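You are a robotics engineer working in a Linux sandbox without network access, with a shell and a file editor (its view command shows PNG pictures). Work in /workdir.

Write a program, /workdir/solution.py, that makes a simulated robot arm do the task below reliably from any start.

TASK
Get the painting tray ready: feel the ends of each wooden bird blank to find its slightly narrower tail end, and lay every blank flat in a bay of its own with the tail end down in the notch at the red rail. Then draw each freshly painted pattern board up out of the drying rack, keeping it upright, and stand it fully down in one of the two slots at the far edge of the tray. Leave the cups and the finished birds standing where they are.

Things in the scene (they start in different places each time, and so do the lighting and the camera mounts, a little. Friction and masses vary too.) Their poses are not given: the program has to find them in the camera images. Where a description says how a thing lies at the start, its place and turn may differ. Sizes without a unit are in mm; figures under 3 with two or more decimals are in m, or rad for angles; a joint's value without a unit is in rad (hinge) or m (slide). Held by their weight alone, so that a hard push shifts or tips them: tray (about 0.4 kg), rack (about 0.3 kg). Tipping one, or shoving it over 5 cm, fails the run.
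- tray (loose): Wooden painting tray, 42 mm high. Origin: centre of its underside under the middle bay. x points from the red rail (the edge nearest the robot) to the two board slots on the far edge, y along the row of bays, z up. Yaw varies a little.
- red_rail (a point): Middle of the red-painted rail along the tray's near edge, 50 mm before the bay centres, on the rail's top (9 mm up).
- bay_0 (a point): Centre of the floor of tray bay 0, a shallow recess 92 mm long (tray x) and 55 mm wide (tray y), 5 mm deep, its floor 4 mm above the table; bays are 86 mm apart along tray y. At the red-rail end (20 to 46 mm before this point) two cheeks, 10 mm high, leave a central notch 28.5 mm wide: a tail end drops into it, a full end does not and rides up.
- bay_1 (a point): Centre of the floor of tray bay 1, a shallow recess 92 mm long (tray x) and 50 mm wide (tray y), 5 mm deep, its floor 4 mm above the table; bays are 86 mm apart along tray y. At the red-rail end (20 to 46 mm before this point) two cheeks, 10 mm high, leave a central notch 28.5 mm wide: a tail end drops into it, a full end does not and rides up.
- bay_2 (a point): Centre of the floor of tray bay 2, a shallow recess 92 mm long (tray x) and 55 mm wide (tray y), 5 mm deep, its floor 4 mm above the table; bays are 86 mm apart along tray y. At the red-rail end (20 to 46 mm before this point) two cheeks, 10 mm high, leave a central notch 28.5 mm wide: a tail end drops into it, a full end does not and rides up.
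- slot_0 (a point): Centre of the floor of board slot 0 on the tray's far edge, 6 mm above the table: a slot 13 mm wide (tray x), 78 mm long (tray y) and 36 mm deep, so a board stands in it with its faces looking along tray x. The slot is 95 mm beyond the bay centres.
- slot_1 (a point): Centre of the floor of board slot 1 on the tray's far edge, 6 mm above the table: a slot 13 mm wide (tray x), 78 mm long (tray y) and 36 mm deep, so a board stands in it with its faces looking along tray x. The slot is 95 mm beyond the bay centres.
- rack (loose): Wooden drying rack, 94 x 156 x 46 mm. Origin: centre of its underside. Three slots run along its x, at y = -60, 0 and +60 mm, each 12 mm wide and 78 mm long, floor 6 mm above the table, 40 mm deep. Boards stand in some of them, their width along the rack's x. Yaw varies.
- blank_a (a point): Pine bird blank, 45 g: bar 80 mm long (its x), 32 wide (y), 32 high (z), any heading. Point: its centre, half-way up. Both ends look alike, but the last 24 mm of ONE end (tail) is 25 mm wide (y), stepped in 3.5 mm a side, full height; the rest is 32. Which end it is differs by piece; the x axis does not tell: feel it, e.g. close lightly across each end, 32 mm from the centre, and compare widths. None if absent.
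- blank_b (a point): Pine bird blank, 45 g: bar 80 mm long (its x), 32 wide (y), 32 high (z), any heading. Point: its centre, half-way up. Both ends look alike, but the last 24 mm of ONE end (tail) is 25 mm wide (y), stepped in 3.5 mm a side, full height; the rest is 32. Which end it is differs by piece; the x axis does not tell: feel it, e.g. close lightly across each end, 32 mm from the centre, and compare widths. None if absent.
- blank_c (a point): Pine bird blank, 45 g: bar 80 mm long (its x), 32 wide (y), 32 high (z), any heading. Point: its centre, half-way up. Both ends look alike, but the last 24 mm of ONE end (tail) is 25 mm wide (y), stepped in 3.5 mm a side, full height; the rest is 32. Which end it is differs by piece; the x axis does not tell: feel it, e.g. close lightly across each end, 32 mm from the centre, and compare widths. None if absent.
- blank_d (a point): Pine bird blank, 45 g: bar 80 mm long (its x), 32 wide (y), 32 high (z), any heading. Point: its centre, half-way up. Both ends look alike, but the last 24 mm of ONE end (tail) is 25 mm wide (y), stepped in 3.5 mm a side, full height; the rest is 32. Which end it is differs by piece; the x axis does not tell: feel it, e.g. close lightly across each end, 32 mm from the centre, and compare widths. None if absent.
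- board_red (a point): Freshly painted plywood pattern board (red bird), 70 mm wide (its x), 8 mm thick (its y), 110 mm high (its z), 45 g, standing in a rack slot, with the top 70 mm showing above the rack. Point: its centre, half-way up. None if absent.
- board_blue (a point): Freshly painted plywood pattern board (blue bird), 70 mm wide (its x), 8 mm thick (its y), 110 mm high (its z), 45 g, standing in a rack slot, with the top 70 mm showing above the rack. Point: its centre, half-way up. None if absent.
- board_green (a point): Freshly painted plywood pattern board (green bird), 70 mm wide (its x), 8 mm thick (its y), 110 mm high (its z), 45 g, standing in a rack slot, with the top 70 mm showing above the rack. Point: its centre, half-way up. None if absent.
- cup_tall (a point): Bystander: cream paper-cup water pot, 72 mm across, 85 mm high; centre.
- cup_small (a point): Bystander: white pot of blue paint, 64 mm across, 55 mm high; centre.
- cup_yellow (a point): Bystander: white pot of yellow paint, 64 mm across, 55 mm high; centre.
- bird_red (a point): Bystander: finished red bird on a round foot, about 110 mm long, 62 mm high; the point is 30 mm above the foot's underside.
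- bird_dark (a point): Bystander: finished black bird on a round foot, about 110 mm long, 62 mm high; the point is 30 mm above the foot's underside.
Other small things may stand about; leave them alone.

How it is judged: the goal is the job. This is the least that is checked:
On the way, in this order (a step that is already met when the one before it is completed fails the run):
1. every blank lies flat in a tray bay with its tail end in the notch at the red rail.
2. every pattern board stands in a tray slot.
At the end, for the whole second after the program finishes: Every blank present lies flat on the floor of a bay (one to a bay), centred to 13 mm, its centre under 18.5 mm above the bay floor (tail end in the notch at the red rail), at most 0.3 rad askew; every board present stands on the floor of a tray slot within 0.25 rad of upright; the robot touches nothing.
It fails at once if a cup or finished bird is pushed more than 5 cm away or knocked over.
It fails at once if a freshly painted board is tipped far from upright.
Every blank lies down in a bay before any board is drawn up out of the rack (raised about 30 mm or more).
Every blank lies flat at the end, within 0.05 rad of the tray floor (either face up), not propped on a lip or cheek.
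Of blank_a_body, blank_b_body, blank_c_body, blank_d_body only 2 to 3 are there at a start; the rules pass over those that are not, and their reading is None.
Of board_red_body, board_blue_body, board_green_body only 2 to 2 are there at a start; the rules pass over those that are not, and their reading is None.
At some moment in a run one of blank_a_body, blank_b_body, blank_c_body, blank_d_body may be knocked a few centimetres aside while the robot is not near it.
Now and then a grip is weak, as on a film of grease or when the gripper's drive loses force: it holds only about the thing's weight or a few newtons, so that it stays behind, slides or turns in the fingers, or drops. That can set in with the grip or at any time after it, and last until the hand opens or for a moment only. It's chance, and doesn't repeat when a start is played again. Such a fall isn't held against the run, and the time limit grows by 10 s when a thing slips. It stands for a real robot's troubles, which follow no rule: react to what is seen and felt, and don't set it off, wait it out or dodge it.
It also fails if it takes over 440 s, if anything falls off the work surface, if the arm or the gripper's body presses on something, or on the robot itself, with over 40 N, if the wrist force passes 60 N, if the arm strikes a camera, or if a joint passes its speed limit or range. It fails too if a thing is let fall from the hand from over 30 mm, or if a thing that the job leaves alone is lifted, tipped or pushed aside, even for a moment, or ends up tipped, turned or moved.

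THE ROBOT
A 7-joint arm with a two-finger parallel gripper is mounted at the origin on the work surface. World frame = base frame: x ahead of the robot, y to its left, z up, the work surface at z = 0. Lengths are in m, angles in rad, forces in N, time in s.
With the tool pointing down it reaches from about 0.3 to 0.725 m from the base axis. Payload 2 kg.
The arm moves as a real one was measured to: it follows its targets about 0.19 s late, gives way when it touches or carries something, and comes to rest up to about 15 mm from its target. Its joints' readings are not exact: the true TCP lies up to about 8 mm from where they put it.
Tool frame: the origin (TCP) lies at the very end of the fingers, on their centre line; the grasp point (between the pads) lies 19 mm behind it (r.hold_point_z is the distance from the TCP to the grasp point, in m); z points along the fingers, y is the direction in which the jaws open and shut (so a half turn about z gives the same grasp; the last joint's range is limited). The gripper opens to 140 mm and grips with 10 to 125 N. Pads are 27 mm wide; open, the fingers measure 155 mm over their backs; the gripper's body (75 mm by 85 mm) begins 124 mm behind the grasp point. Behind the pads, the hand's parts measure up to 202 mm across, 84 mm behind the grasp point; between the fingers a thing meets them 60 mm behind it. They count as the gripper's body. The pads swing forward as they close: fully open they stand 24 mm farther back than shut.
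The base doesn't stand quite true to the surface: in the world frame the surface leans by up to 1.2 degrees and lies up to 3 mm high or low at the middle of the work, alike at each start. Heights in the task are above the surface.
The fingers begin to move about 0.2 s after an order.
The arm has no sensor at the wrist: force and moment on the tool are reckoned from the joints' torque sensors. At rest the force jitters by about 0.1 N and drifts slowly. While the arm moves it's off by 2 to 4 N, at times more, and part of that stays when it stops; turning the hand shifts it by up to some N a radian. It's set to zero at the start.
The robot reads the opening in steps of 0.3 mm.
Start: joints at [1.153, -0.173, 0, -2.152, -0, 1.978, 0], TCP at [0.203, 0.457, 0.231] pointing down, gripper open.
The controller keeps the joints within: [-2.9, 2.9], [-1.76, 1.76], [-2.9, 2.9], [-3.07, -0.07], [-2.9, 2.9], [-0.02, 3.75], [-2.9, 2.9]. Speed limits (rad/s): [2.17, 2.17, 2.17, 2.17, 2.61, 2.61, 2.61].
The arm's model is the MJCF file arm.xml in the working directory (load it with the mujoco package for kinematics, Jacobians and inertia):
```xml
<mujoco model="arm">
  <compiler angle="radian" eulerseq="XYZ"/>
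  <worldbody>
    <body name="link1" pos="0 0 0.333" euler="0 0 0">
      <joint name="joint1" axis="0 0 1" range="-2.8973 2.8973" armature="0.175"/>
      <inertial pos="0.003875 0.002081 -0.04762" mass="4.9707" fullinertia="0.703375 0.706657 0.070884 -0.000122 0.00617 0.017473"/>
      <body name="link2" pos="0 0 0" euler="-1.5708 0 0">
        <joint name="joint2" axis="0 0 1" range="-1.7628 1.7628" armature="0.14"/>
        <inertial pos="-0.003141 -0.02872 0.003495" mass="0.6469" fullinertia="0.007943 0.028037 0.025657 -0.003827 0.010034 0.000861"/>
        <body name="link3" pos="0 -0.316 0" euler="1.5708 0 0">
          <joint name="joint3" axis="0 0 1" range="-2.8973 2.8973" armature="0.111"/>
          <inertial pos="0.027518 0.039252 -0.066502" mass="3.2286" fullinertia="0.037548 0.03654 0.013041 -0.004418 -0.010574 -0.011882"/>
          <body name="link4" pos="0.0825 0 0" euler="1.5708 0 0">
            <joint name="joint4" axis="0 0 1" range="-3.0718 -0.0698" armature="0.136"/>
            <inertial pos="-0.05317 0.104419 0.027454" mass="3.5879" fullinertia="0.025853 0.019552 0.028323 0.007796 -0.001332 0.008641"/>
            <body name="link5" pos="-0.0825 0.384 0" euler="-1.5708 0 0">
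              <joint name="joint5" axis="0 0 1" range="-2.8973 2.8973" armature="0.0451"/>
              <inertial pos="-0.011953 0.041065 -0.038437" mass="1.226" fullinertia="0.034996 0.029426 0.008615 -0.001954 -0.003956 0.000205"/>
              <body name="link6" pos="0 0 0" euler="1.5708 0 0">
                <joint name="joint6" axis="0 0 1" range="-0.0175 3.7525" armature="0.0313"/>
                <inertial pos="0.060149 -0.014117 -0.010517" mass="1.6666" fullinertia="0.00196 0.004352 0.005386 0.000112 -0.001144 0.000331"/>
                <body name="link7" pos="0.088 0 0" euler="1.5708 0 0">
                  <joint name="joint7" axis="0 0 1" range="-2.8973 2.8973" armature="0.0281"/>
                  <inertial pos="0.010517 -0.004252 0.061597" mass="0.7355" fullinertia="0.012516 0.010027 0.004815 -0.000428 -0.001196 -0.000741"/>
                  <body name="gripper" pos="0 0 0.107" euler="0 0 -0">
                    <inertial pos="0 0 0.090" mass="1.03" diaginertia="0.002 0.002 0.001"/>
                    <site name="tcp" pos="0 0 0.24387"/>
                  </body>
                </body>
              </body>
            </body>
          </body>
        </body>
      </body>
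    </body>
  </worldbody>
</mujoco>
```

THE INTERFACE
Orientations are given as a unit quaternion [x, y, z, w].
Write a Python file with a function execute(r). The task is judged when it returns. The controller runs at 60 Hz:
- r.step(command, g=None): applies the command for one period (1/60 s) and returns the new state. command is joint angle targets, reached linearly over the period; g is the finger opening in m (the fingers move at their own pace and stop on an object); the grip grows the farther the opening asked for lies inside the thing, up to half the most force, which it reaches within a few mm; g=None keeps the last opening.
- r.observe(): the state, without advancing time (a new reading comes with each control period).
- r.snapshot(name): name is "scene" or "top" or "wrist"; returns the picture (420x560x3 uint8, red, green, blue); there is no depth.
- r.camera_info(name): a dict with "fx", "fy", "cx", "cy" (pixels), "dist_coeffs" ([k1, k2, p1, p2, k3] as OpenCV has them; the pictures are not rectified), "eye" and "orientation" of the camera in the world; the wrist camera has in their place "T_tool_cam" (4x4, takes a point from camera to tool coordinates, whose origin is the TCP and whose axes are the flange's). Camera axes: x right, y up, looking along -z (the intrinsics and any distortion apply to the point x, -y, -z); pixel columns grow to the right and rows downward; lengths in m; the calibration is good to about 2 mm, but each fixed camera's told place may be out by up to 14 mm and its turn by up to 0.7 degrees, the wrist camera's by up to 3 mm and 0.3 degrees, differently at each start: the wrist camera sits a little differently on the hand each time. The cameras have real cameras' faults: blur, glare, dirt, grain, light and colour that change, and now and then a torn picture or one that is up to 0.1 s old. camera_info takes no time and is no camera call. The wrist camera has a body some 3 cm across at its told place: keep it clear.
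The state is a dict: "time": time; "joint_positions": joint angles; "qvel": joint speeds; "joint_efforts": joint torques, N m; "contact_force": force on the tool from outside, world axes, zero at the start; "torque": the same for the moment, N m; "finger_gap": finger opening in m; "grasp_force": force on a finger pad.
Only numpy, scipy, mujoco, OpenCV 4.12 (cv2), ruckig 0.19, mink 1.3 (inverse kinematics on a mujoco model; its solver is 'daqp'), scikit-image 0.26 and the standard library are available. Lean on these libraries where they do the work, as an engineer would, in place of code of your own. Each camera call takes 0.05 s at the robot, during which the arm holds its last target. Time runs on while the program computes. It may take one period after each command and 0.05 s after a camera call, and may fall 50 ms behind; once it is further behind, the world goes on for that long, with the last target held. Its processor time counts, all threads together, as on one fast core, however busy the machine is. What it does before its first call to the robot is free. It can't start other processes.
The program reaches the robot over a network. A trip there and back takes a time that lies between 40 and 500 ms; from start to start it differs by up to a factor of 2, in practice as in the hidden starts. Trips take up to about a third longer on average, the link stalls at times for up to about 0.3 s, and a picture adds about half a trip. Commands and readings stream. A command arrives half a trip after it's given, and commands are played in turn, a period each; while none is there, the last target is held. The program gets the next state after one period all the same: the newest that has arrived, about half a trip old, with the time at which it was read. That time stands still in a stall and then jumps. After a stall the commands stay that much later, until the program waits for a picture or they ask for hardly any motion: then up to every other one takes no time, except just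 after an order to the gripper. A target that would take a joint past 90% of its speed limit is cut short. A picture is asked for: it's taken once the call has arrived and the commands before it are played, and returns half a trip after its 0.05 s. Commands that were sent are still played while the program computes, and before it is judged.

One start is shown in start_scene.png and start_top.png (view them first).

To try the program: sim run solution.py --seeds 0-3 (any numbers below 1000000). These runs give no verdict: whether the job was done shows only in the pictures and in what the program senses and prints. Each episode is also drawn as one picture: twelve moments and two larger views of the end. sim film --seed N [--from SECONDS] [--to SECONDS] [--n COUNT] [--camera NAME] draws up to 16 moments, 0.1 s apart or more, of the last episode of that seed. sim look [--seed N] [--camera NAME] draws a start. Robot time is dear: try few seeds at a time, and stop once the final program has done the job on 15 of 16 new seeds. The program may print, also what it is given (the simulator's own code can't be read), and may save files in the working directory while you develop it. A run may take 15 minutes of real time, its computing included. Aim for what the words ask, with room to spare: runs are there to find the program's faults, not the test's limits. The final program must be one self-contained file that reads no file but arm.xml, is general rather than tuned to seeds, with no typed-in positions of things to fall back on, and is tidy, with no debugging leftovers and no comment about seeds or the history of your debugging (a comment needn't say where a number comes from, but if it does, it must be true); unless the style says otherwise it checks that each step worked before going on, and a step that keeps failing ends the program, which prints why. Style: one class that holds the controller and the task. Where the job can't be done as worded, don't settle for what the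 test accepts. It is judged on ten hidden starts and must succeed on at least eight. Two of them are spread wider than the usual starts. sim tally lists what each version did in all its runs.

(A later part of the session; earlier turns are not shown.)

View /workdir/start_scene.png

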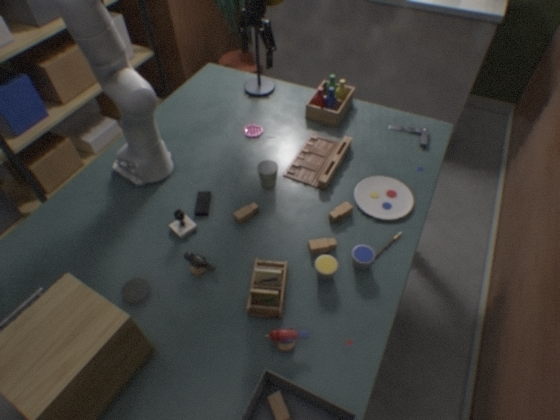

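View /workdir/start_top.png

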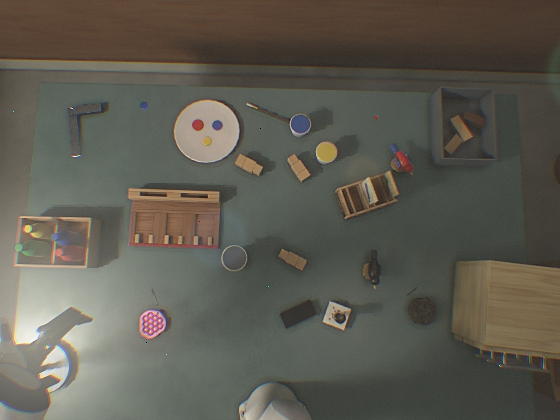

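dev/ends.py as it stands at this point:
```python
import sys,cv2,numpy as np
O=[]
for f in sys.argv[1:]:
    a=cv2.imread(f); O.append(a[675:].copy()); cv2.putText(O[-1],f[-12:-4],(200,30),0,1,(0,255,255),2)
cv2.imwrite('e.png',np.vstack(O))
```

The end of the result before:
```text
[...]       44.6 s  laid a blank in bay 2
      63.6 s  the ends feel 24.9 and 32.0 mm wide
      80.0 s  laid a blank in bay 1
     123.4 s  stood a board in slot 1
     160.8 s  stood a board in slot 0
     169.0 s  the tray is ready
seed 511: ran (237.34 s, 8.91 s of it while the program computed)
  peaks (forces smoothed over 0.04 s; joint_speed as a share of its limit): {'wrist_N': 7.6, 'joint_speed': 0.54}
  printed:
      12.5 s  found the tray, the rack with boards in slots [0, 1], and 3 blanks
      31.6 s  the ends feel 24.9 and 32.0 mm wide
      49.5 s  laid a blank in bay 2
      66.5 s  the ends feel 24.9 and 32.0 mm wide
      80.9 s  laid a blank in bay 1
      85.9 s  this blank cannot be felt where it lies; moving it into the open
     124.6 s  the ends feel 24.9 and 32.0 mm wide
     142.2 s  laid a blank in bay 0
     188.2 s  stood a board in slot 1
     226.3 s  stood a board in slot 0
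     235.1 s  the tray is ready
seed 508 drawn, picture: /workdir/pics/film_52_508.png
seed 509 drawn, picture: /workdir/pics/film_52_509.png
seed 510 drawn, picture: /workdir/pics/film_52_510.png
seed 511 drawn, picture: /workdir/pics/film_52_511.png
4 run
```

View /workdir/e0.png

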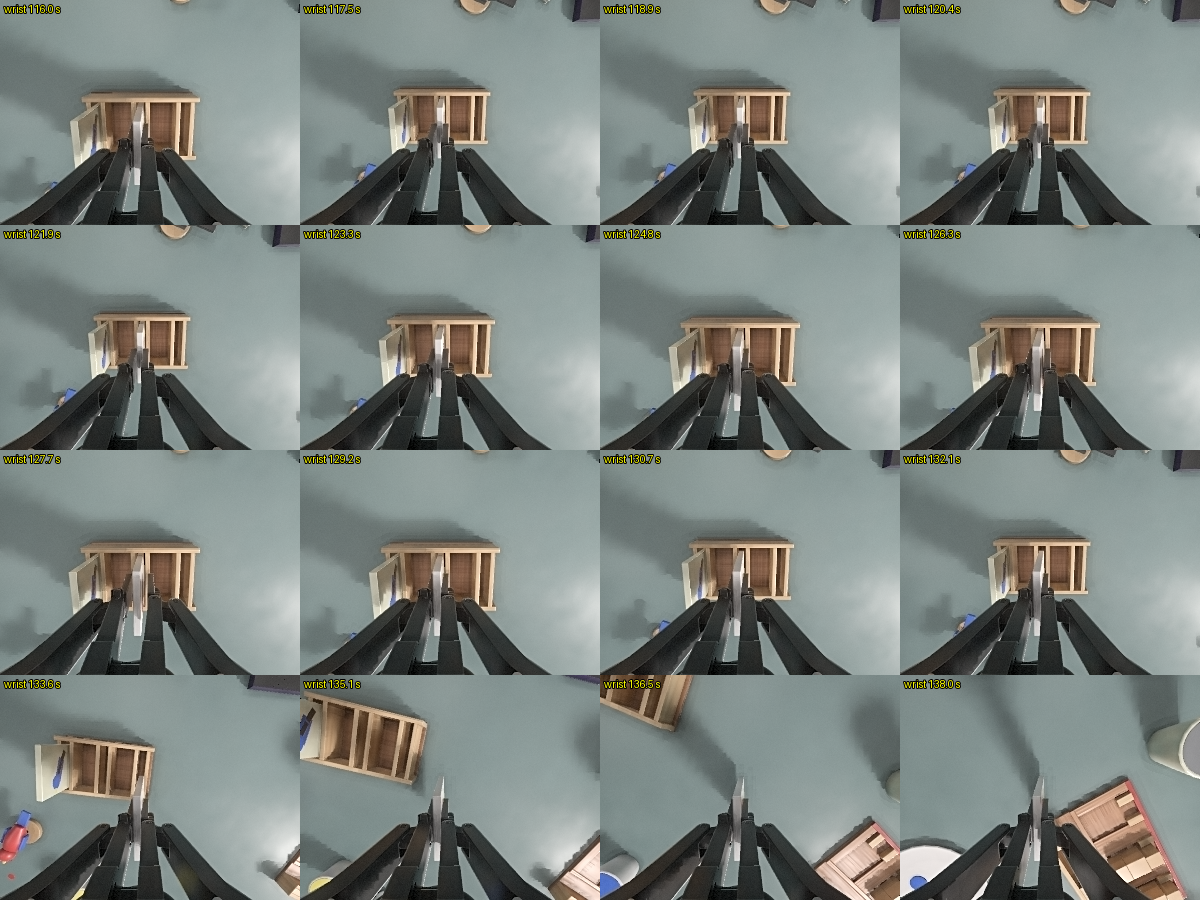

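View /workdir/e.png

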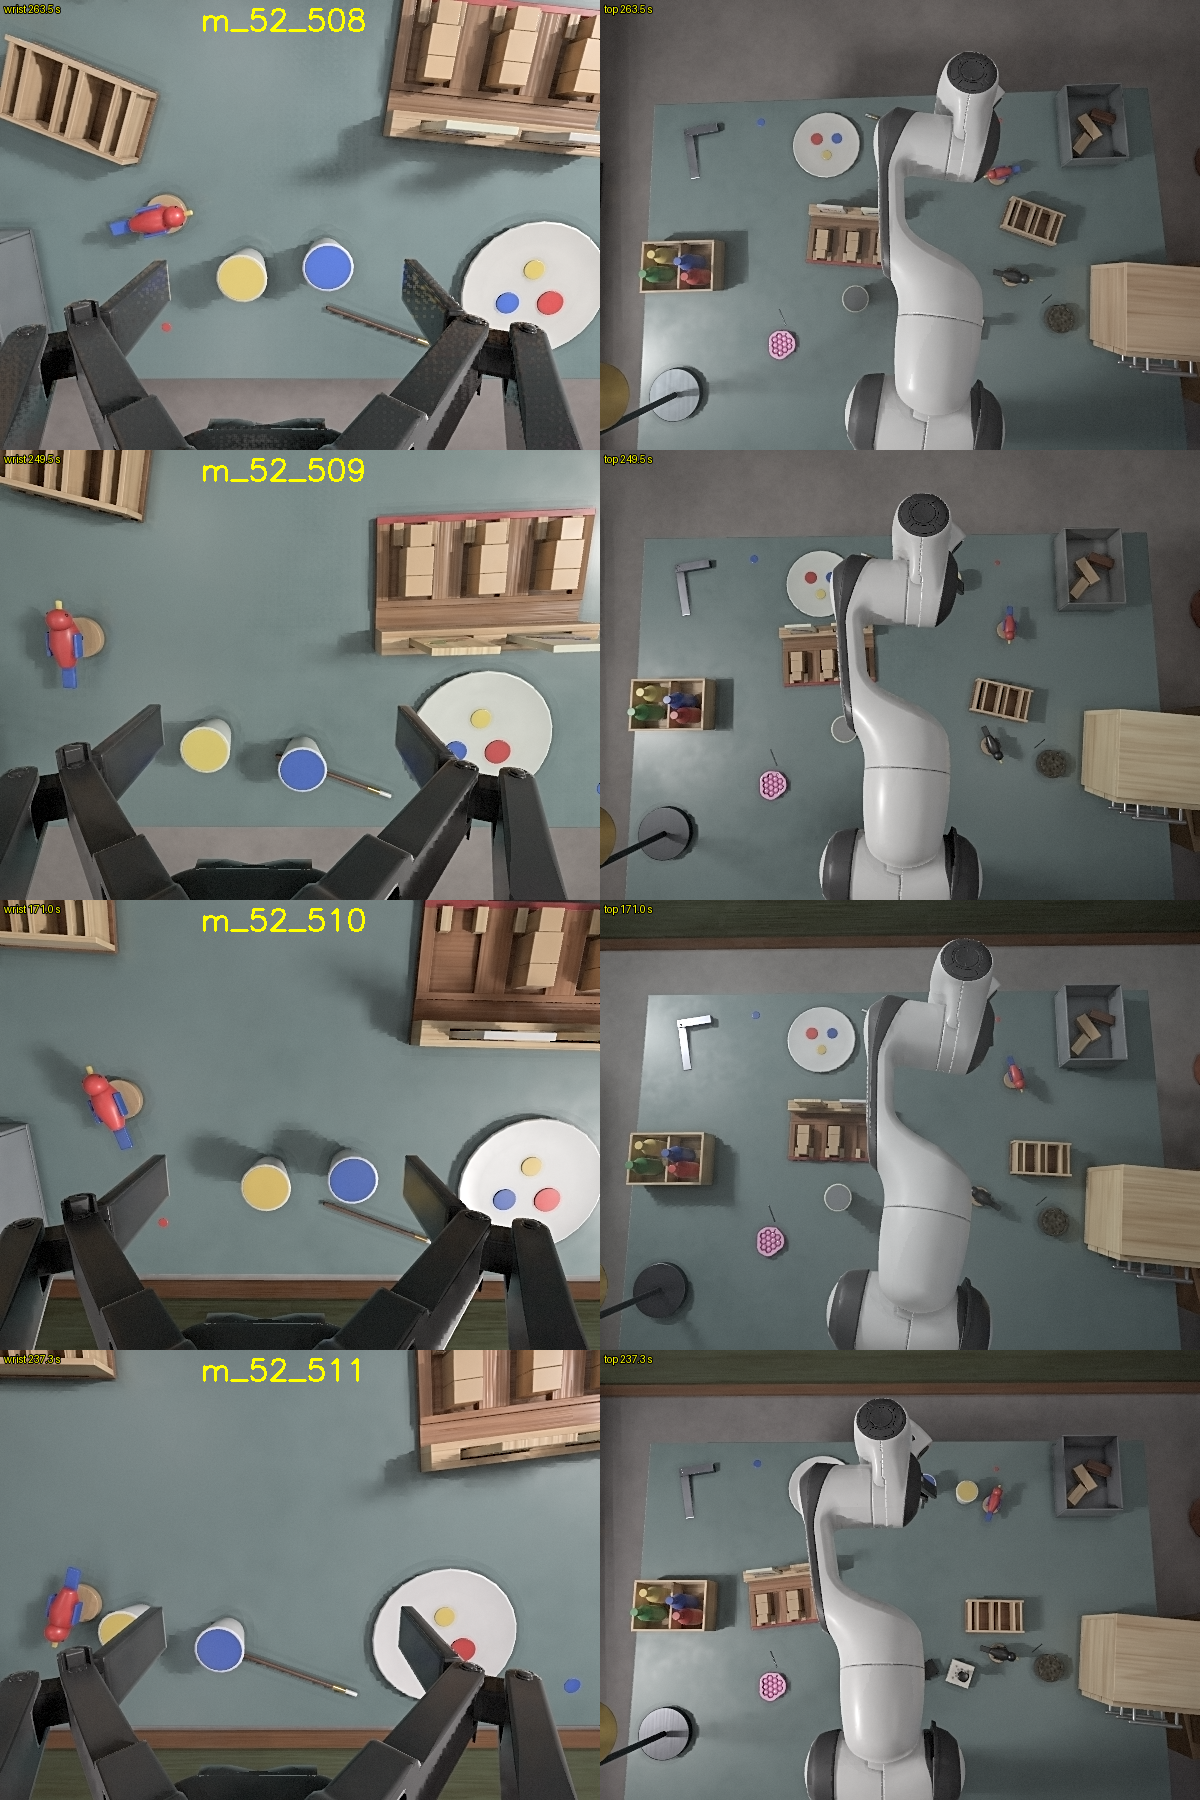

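```bash
cd /workdir && sim film --seed 508 --from 211 --to 233 --n 16 --camera wrist; cp $(ls -t pics/part_*508.png | head -1) e0.png; sim run solution.py --seeds 512-515 | tee dev/f6.txt; python dev/ends.py $(grep -o '/workdir/pics/.*png' dev/f6.txt)
```

View /workdir/e0.png

View /workdir/e.png

```text
picture: /workdir/pics/part_6_508.png
seed 512: ran (265.19 s, 7.89 s of it while the program computed)
  peaks (forces smoothed over 0.04 s; joint_speed as a share of its limit): {'wrist_N': 6.04, 'joint_speed': 0.54}
  printed:
      13.6 s  found the tray, the rack with boards in slots [0, 2], and 2 blanks
      32.5 s  the ends feel 32.0 and 24.9 mm wide
      53.9 s  laid a blank in bay 2
      74.4 s  the ends feel 24.9 and 32.0 mm wide
      92.8 s  laid a blank in bay 1
     127.5 s  the board is slipping in the fingers; taking it again
     140.8 s  the board is slipping in the fingers; taking it again
     154.0 s  the board is slipping in the fingers; taking it again
     165.8 s  the board is slipping in the fingers; taking it again
     179.6 s  the board is slipping in the fingers; taking it again
     208.6 s  stood a board in slot 1
     253.6 s  stood a board in slot 0
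     262.8 s  the tray is ready
seed 513: ran (161.64 s, 16.43 s of it while the program computed)
  peaks (forces smoothed over 0.04 s; joint_speed as a share of its limit): {'wrist_N': 8.22, 'joint_speed': 0.54}
  printed:
      13.9 s  found the tray, the rack with boards in slots [1, 2], and 3 blanks
      33.5 s  the ends feel 24.9 and 32.0 mm wide
      51.9 s  laid a blank in bay 2
      71.3 s  the ends feel 24.9 and 32.0 mm wide
      87.2 s  laid a blank in bay 1
      96.9 s  the blank is not where it was seen
     104.8 s  this blank cannot be felt where it lies; moving it into the open
     115.5 s  the fingers closed to 90.3 mm, not 80 mm
     121.0 s  this blank cannot be felt where it lies; moving it into the open
     121.0 s  there is no room for the fingers at this blank
     126.0 s  this blank cannot be felt where it lies; moving it into the open
     126.0 s  there is no room for the fingers at this blank
     132.0 s  this blank cannot be felt where it lies; moving it into the open
     132.0 s  there is no room for the fingers at this blank
     136.0 s  this blank cannot be felt where it lies; moving it into the open
     136.0 s  there is no room for the fingers at this blank
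     138.9 s  this blank cannot be felt where it lies; moving it into the open
     138.9 s  there is no room for the fingers at this blank
     144.1 s  this blank cannot be felt where it lies; moving it into the open
     144.1 s  there is no room for the fingers at this blank
     146.7 s  this blank cannot be felt where it lies; moving it into the open
     146.7 s  there is no room for the fingers at this blank
     149.1 s  this blank cannot be felt where it lies; moving it into the open
     149.1 s  there is no room for the fingers at this blank
     151.5 s  this blank cannot be felt where it lies; moving it into the open
     151.5 s  there is no room for the fingers at this blank
     156.7 s  this blank cannot be felt where it lies; moving it into the open
     156.7 s  there is no room for the fingers at this blank
     159.5 s  this blank cannot be felt where it lies; moving it into the open
     159.5 s  there is no room for the fingers at this blank
     159.5 s  stopped: only 2 blanks could be laid in bays
seed 514: ran (313.54 s, 10.18 s of it while the program computed)
  peaks (forces smoothed over 0.04 s; joint_speed as a share of its limit): {'wrist_N': 8.24, 'joint_speed': 0.55}
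  printed:
      12.2 s  found the tray, the rack with boards in slots [0, 2], and 3 blanks
      30.5 s  the ends feel 32.0 and 24.9 mm wide
      50.5 s  the blank stopped 5.5 mm above the bay's floor
      56.7 s  the blank stopped 5.5 mm above the bay's floor
      61.4 s  the blank stopped 5.4 mm above the bay's floor
      66.5 s  the blank stopped 5.4 mm above the bay's floor
      67.2 s  the blank has shifted in the fingers or will not go in; setting it aside
      98.6 s  the ends feel 24.9 and 32.0 mm wide
     113.8 s  laid a blank in bay 2
     132.3 s  the ends feel 32.0 and 24.9 mm wide
     151.2 s  laid a blank in bay 1
     156.1 s  this blank cannot be felt where it lies; moving it into the open
     186.3 s  the ends feel 24.9 and 32.0 mm wide
     202.7 s  laid a blank in bay 0
     236.6 s  the board is slipping in the fingers; taking it again
     265.1 s  stood a board in slot 1
     302.6 s  stood a board in slot 0
     311.2 s  the tray is ready
seed 515: ran (280.27 s, 8.97 s of it while the program computed)
  peaks (forces smoothed over 0.04 s; joint_speed as a share of its limit): {'wrist_N': 11.11, 'joint_speed': 0.55}
  printed:
      14.0 s  found the tray, the rack with boards in slots [0, 2], and 3 blanks
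      35.8 s  the ends feel 24.9 and 32.0 mm wide
      63.0 s  laid a blank in bay 2
      81.9 s  the ends feel 32.0 and 24.9 mm wide
     103.6 s  laid a blank in bay 1
     119.8 s  this blank cannot be felt where it lies; moving it into the open
     160.1 s  the ends feel 24.9 and 32.0 mm wide
     179.0 s  laid a blank in bay 0
     226.4 s  stood a board in slot 1
     268.9 s  stood a board in slot 0
     278.2 s  the tray is ready
seed 512 drawn, picture: /workdir/pics/film_56_512.png
seed 513 drawn, picture: /workdir/pics/film_56_513.png
seed 514 drawn, picture: /workdir/pics/film_56_514.png
seed 515 drawn, picture: /workdir/pics/film_56_515.png
4 run
```

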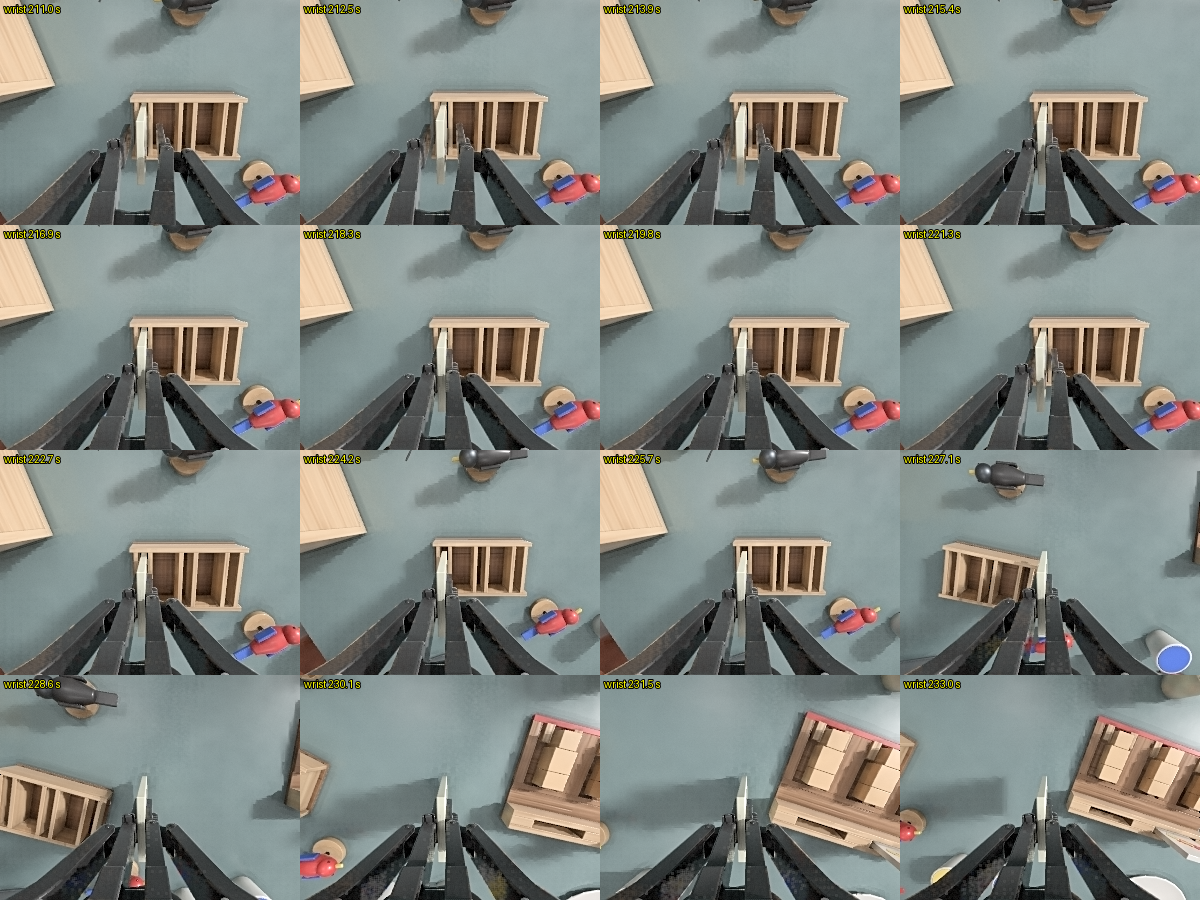

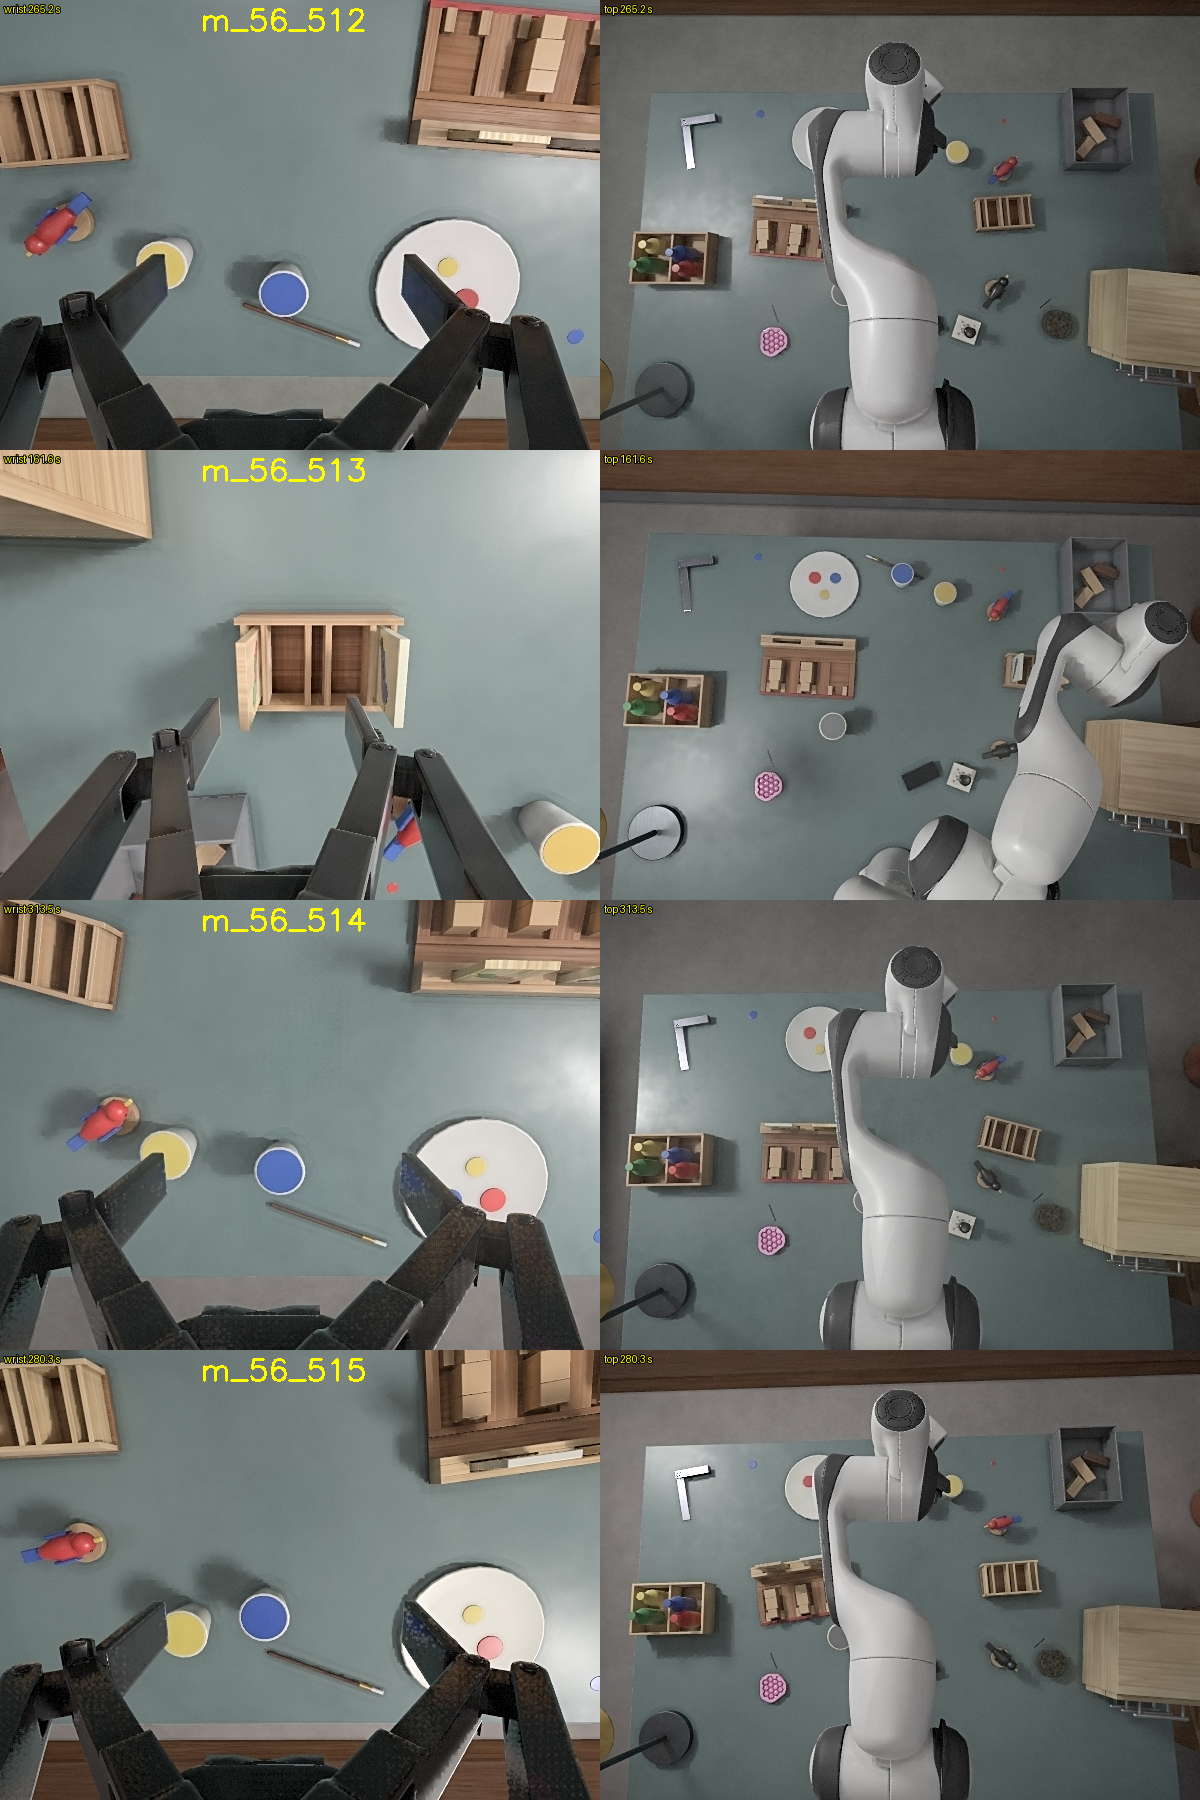

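```bash
cd /workdir && md5sum solution.py; f(){ sim film --seed $1 --from $2 --to $3 --n 16 --camera $4 | grep -o '/workdir.*png' | xargs -I{} cp {} $5; }; f 512 120 195 wrist a512.png; f 513 92 120 wrist a513.png; f 514 40 85 wrist a514.png; f 514 228 252 wrist b514.png; python -c "
import cv2,numpy as np
r=cv2.imread
cv2.imwrite('e0.png',np.vstack([r('a512.png'),r('a513.png')])); cv2.imwrite('e.png',np.vstack([r('a514.png'),r('b514.png')]))"; sim tally | tail -30
```

View /workdir/e0.png

View /workdir/e.png

```text
2a9cb64a092068aad943d4638004e856  solution.py
versions 1-4: 4 runs
version 5, dev/rec.py: 1 runs, on seeds 1; peak wrist force 8 N, highest fall 0 mm, largest shift of a thing to be left alone 13 mm
version 6, dev/rec.py: 10 runs, on seeds 0-1,5,11,22,28,100-103; peak wrist force 14 N, highest fall 15 mm, largest shift of a thing to be left alone 0 mm
version 7, dev/inj2.py: 1 runs, on seeds 15; peak wrist force 13 N, highest fall 16 mm, largest shift of a thing to be left alone 0 mm
version 8, dev/inj1.py: 1 runs, on seeds 3; peak wrist force 15 N, highest fall 24 mm, largest shift of a thing to be left alone 0 mm
version 9, dev/rec.py: 4 runs, on seeds 100,104-106; peak wrist force 10 N, highest fall 0 mm, largest shift of a thing to be left alone 0 mm
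version 10, solution.py: 4 runs, on seeds 200-203; peak wrist force 9 N, highest fall 0 mm, largest shift of a thing to be left alone 0 mm
version 11, solution.py: 4 runs, on seeds 300-303; peak wrist force 11 N, highest fall 0 mm, largest shift of a thing to be left alone 0 mm
version 12, solution.py: 4 runs, on seeds 300,400-402; peak wrist force 38 N, highest fall 0 mm, largest shift of a thing to be left alone 466 mm
version 13, dev/slipdata.py: 3 runs, on seeds 0,28,400; peak wrist force 3 N, highest fall 0 mm, largest shift of a thing to be left alone 0 mm
version 14, dev/inj3.py: 2 runs, on seeds 0,400; peak wrist force 17 N, highest fall 52 mm, largest shift of a thing to be left alone 0 mm
version 15, dev/inj4.py: 2 runs, on seeds 0,401; peak wrist force 17 N, highest fall 8 mm, largest shift of a thing to be left alone 1 mm
version 16, solution.py as it stands: 16 runs, on seeds 500-515; peak wrist force 11 N, highest fall 0 mm, largest shift of a thing to be left alone 1 mm
```

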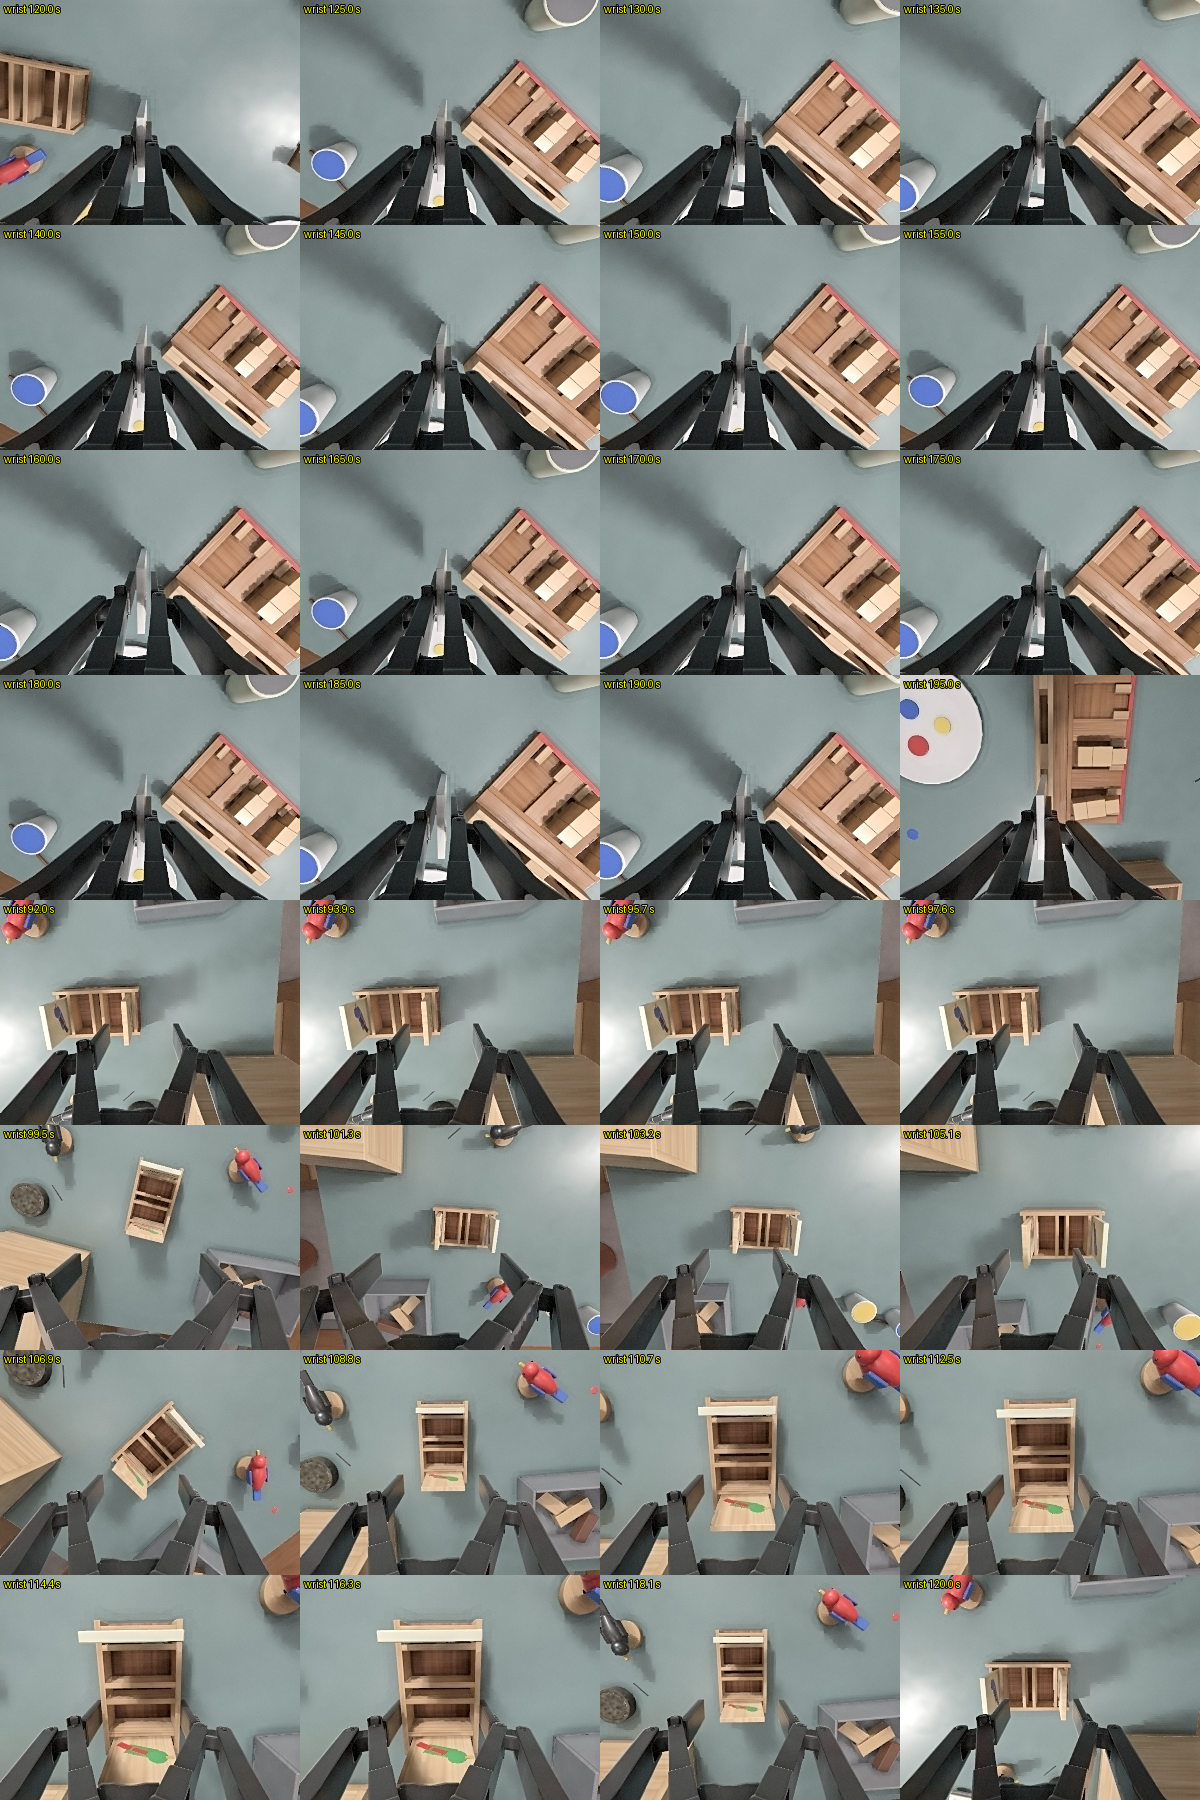

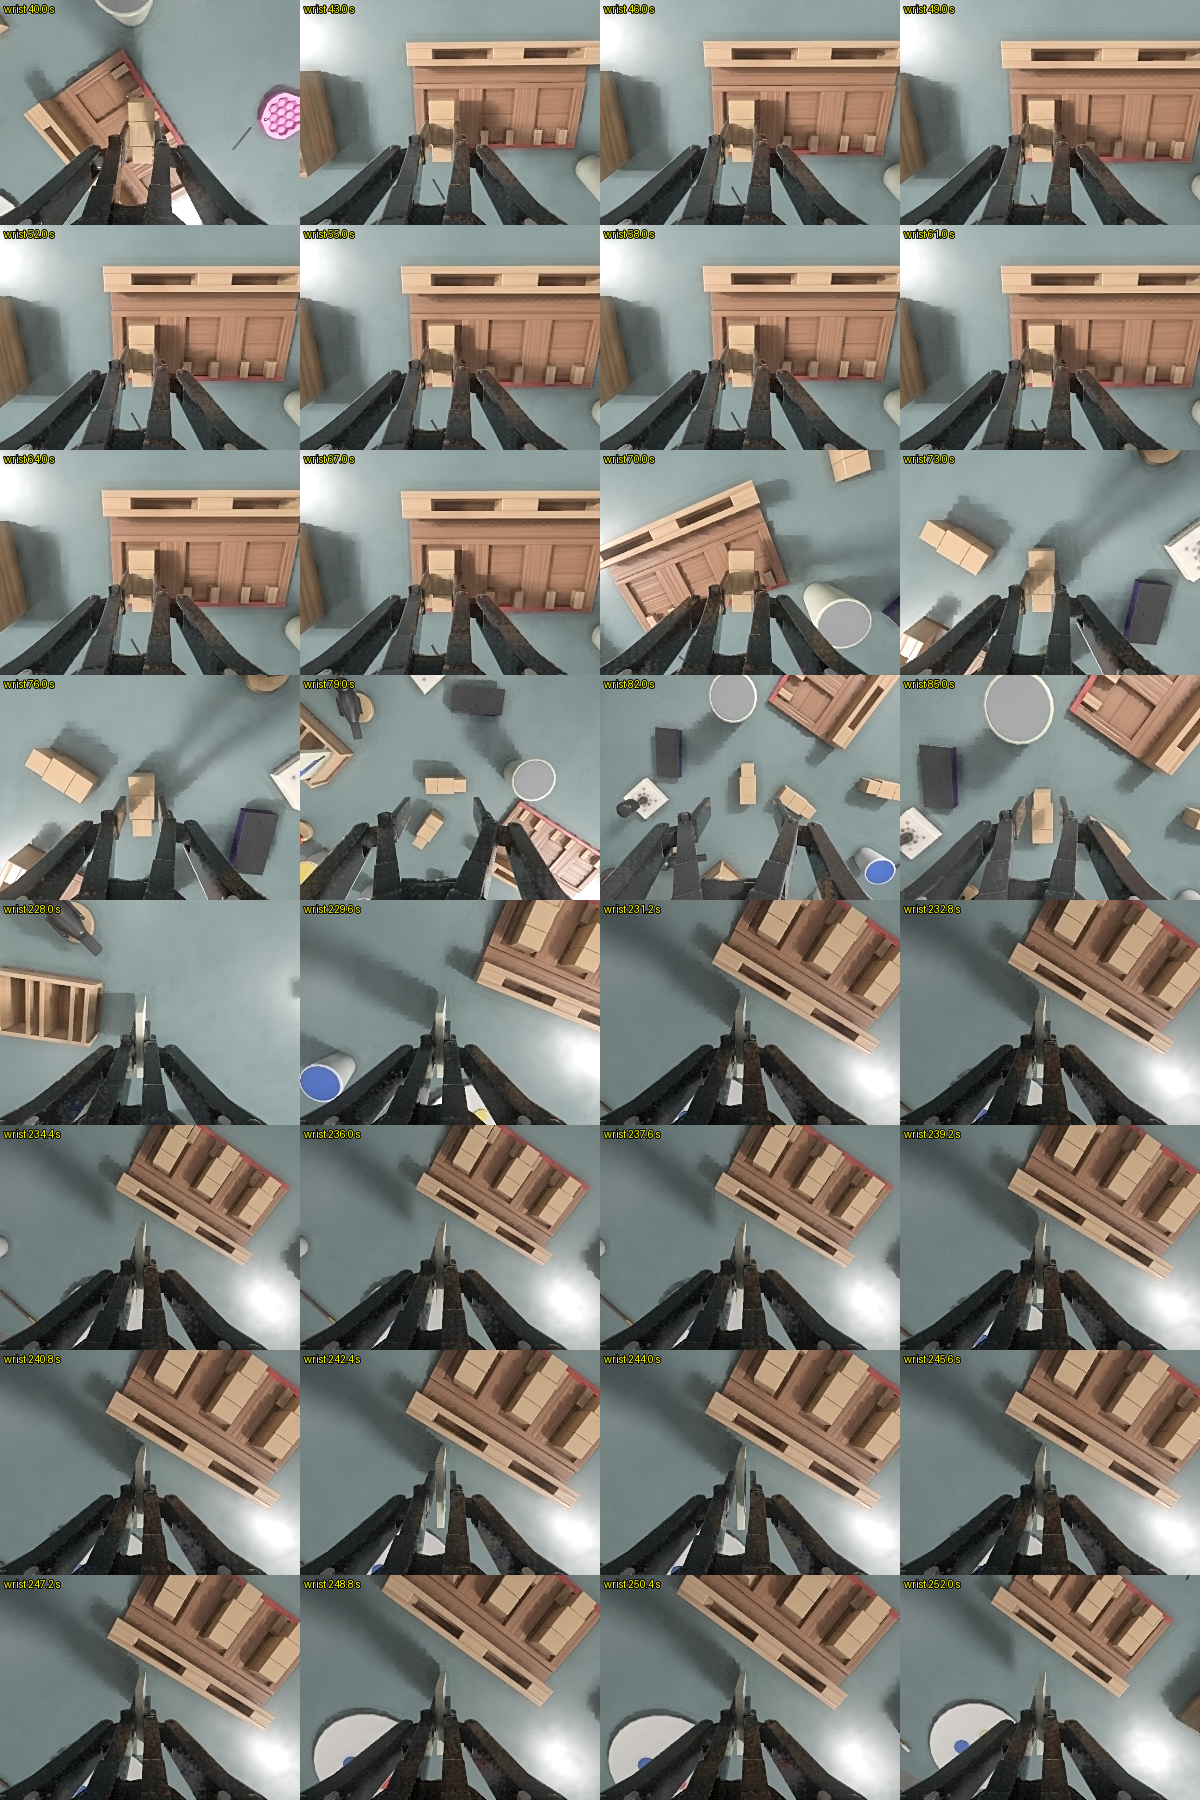

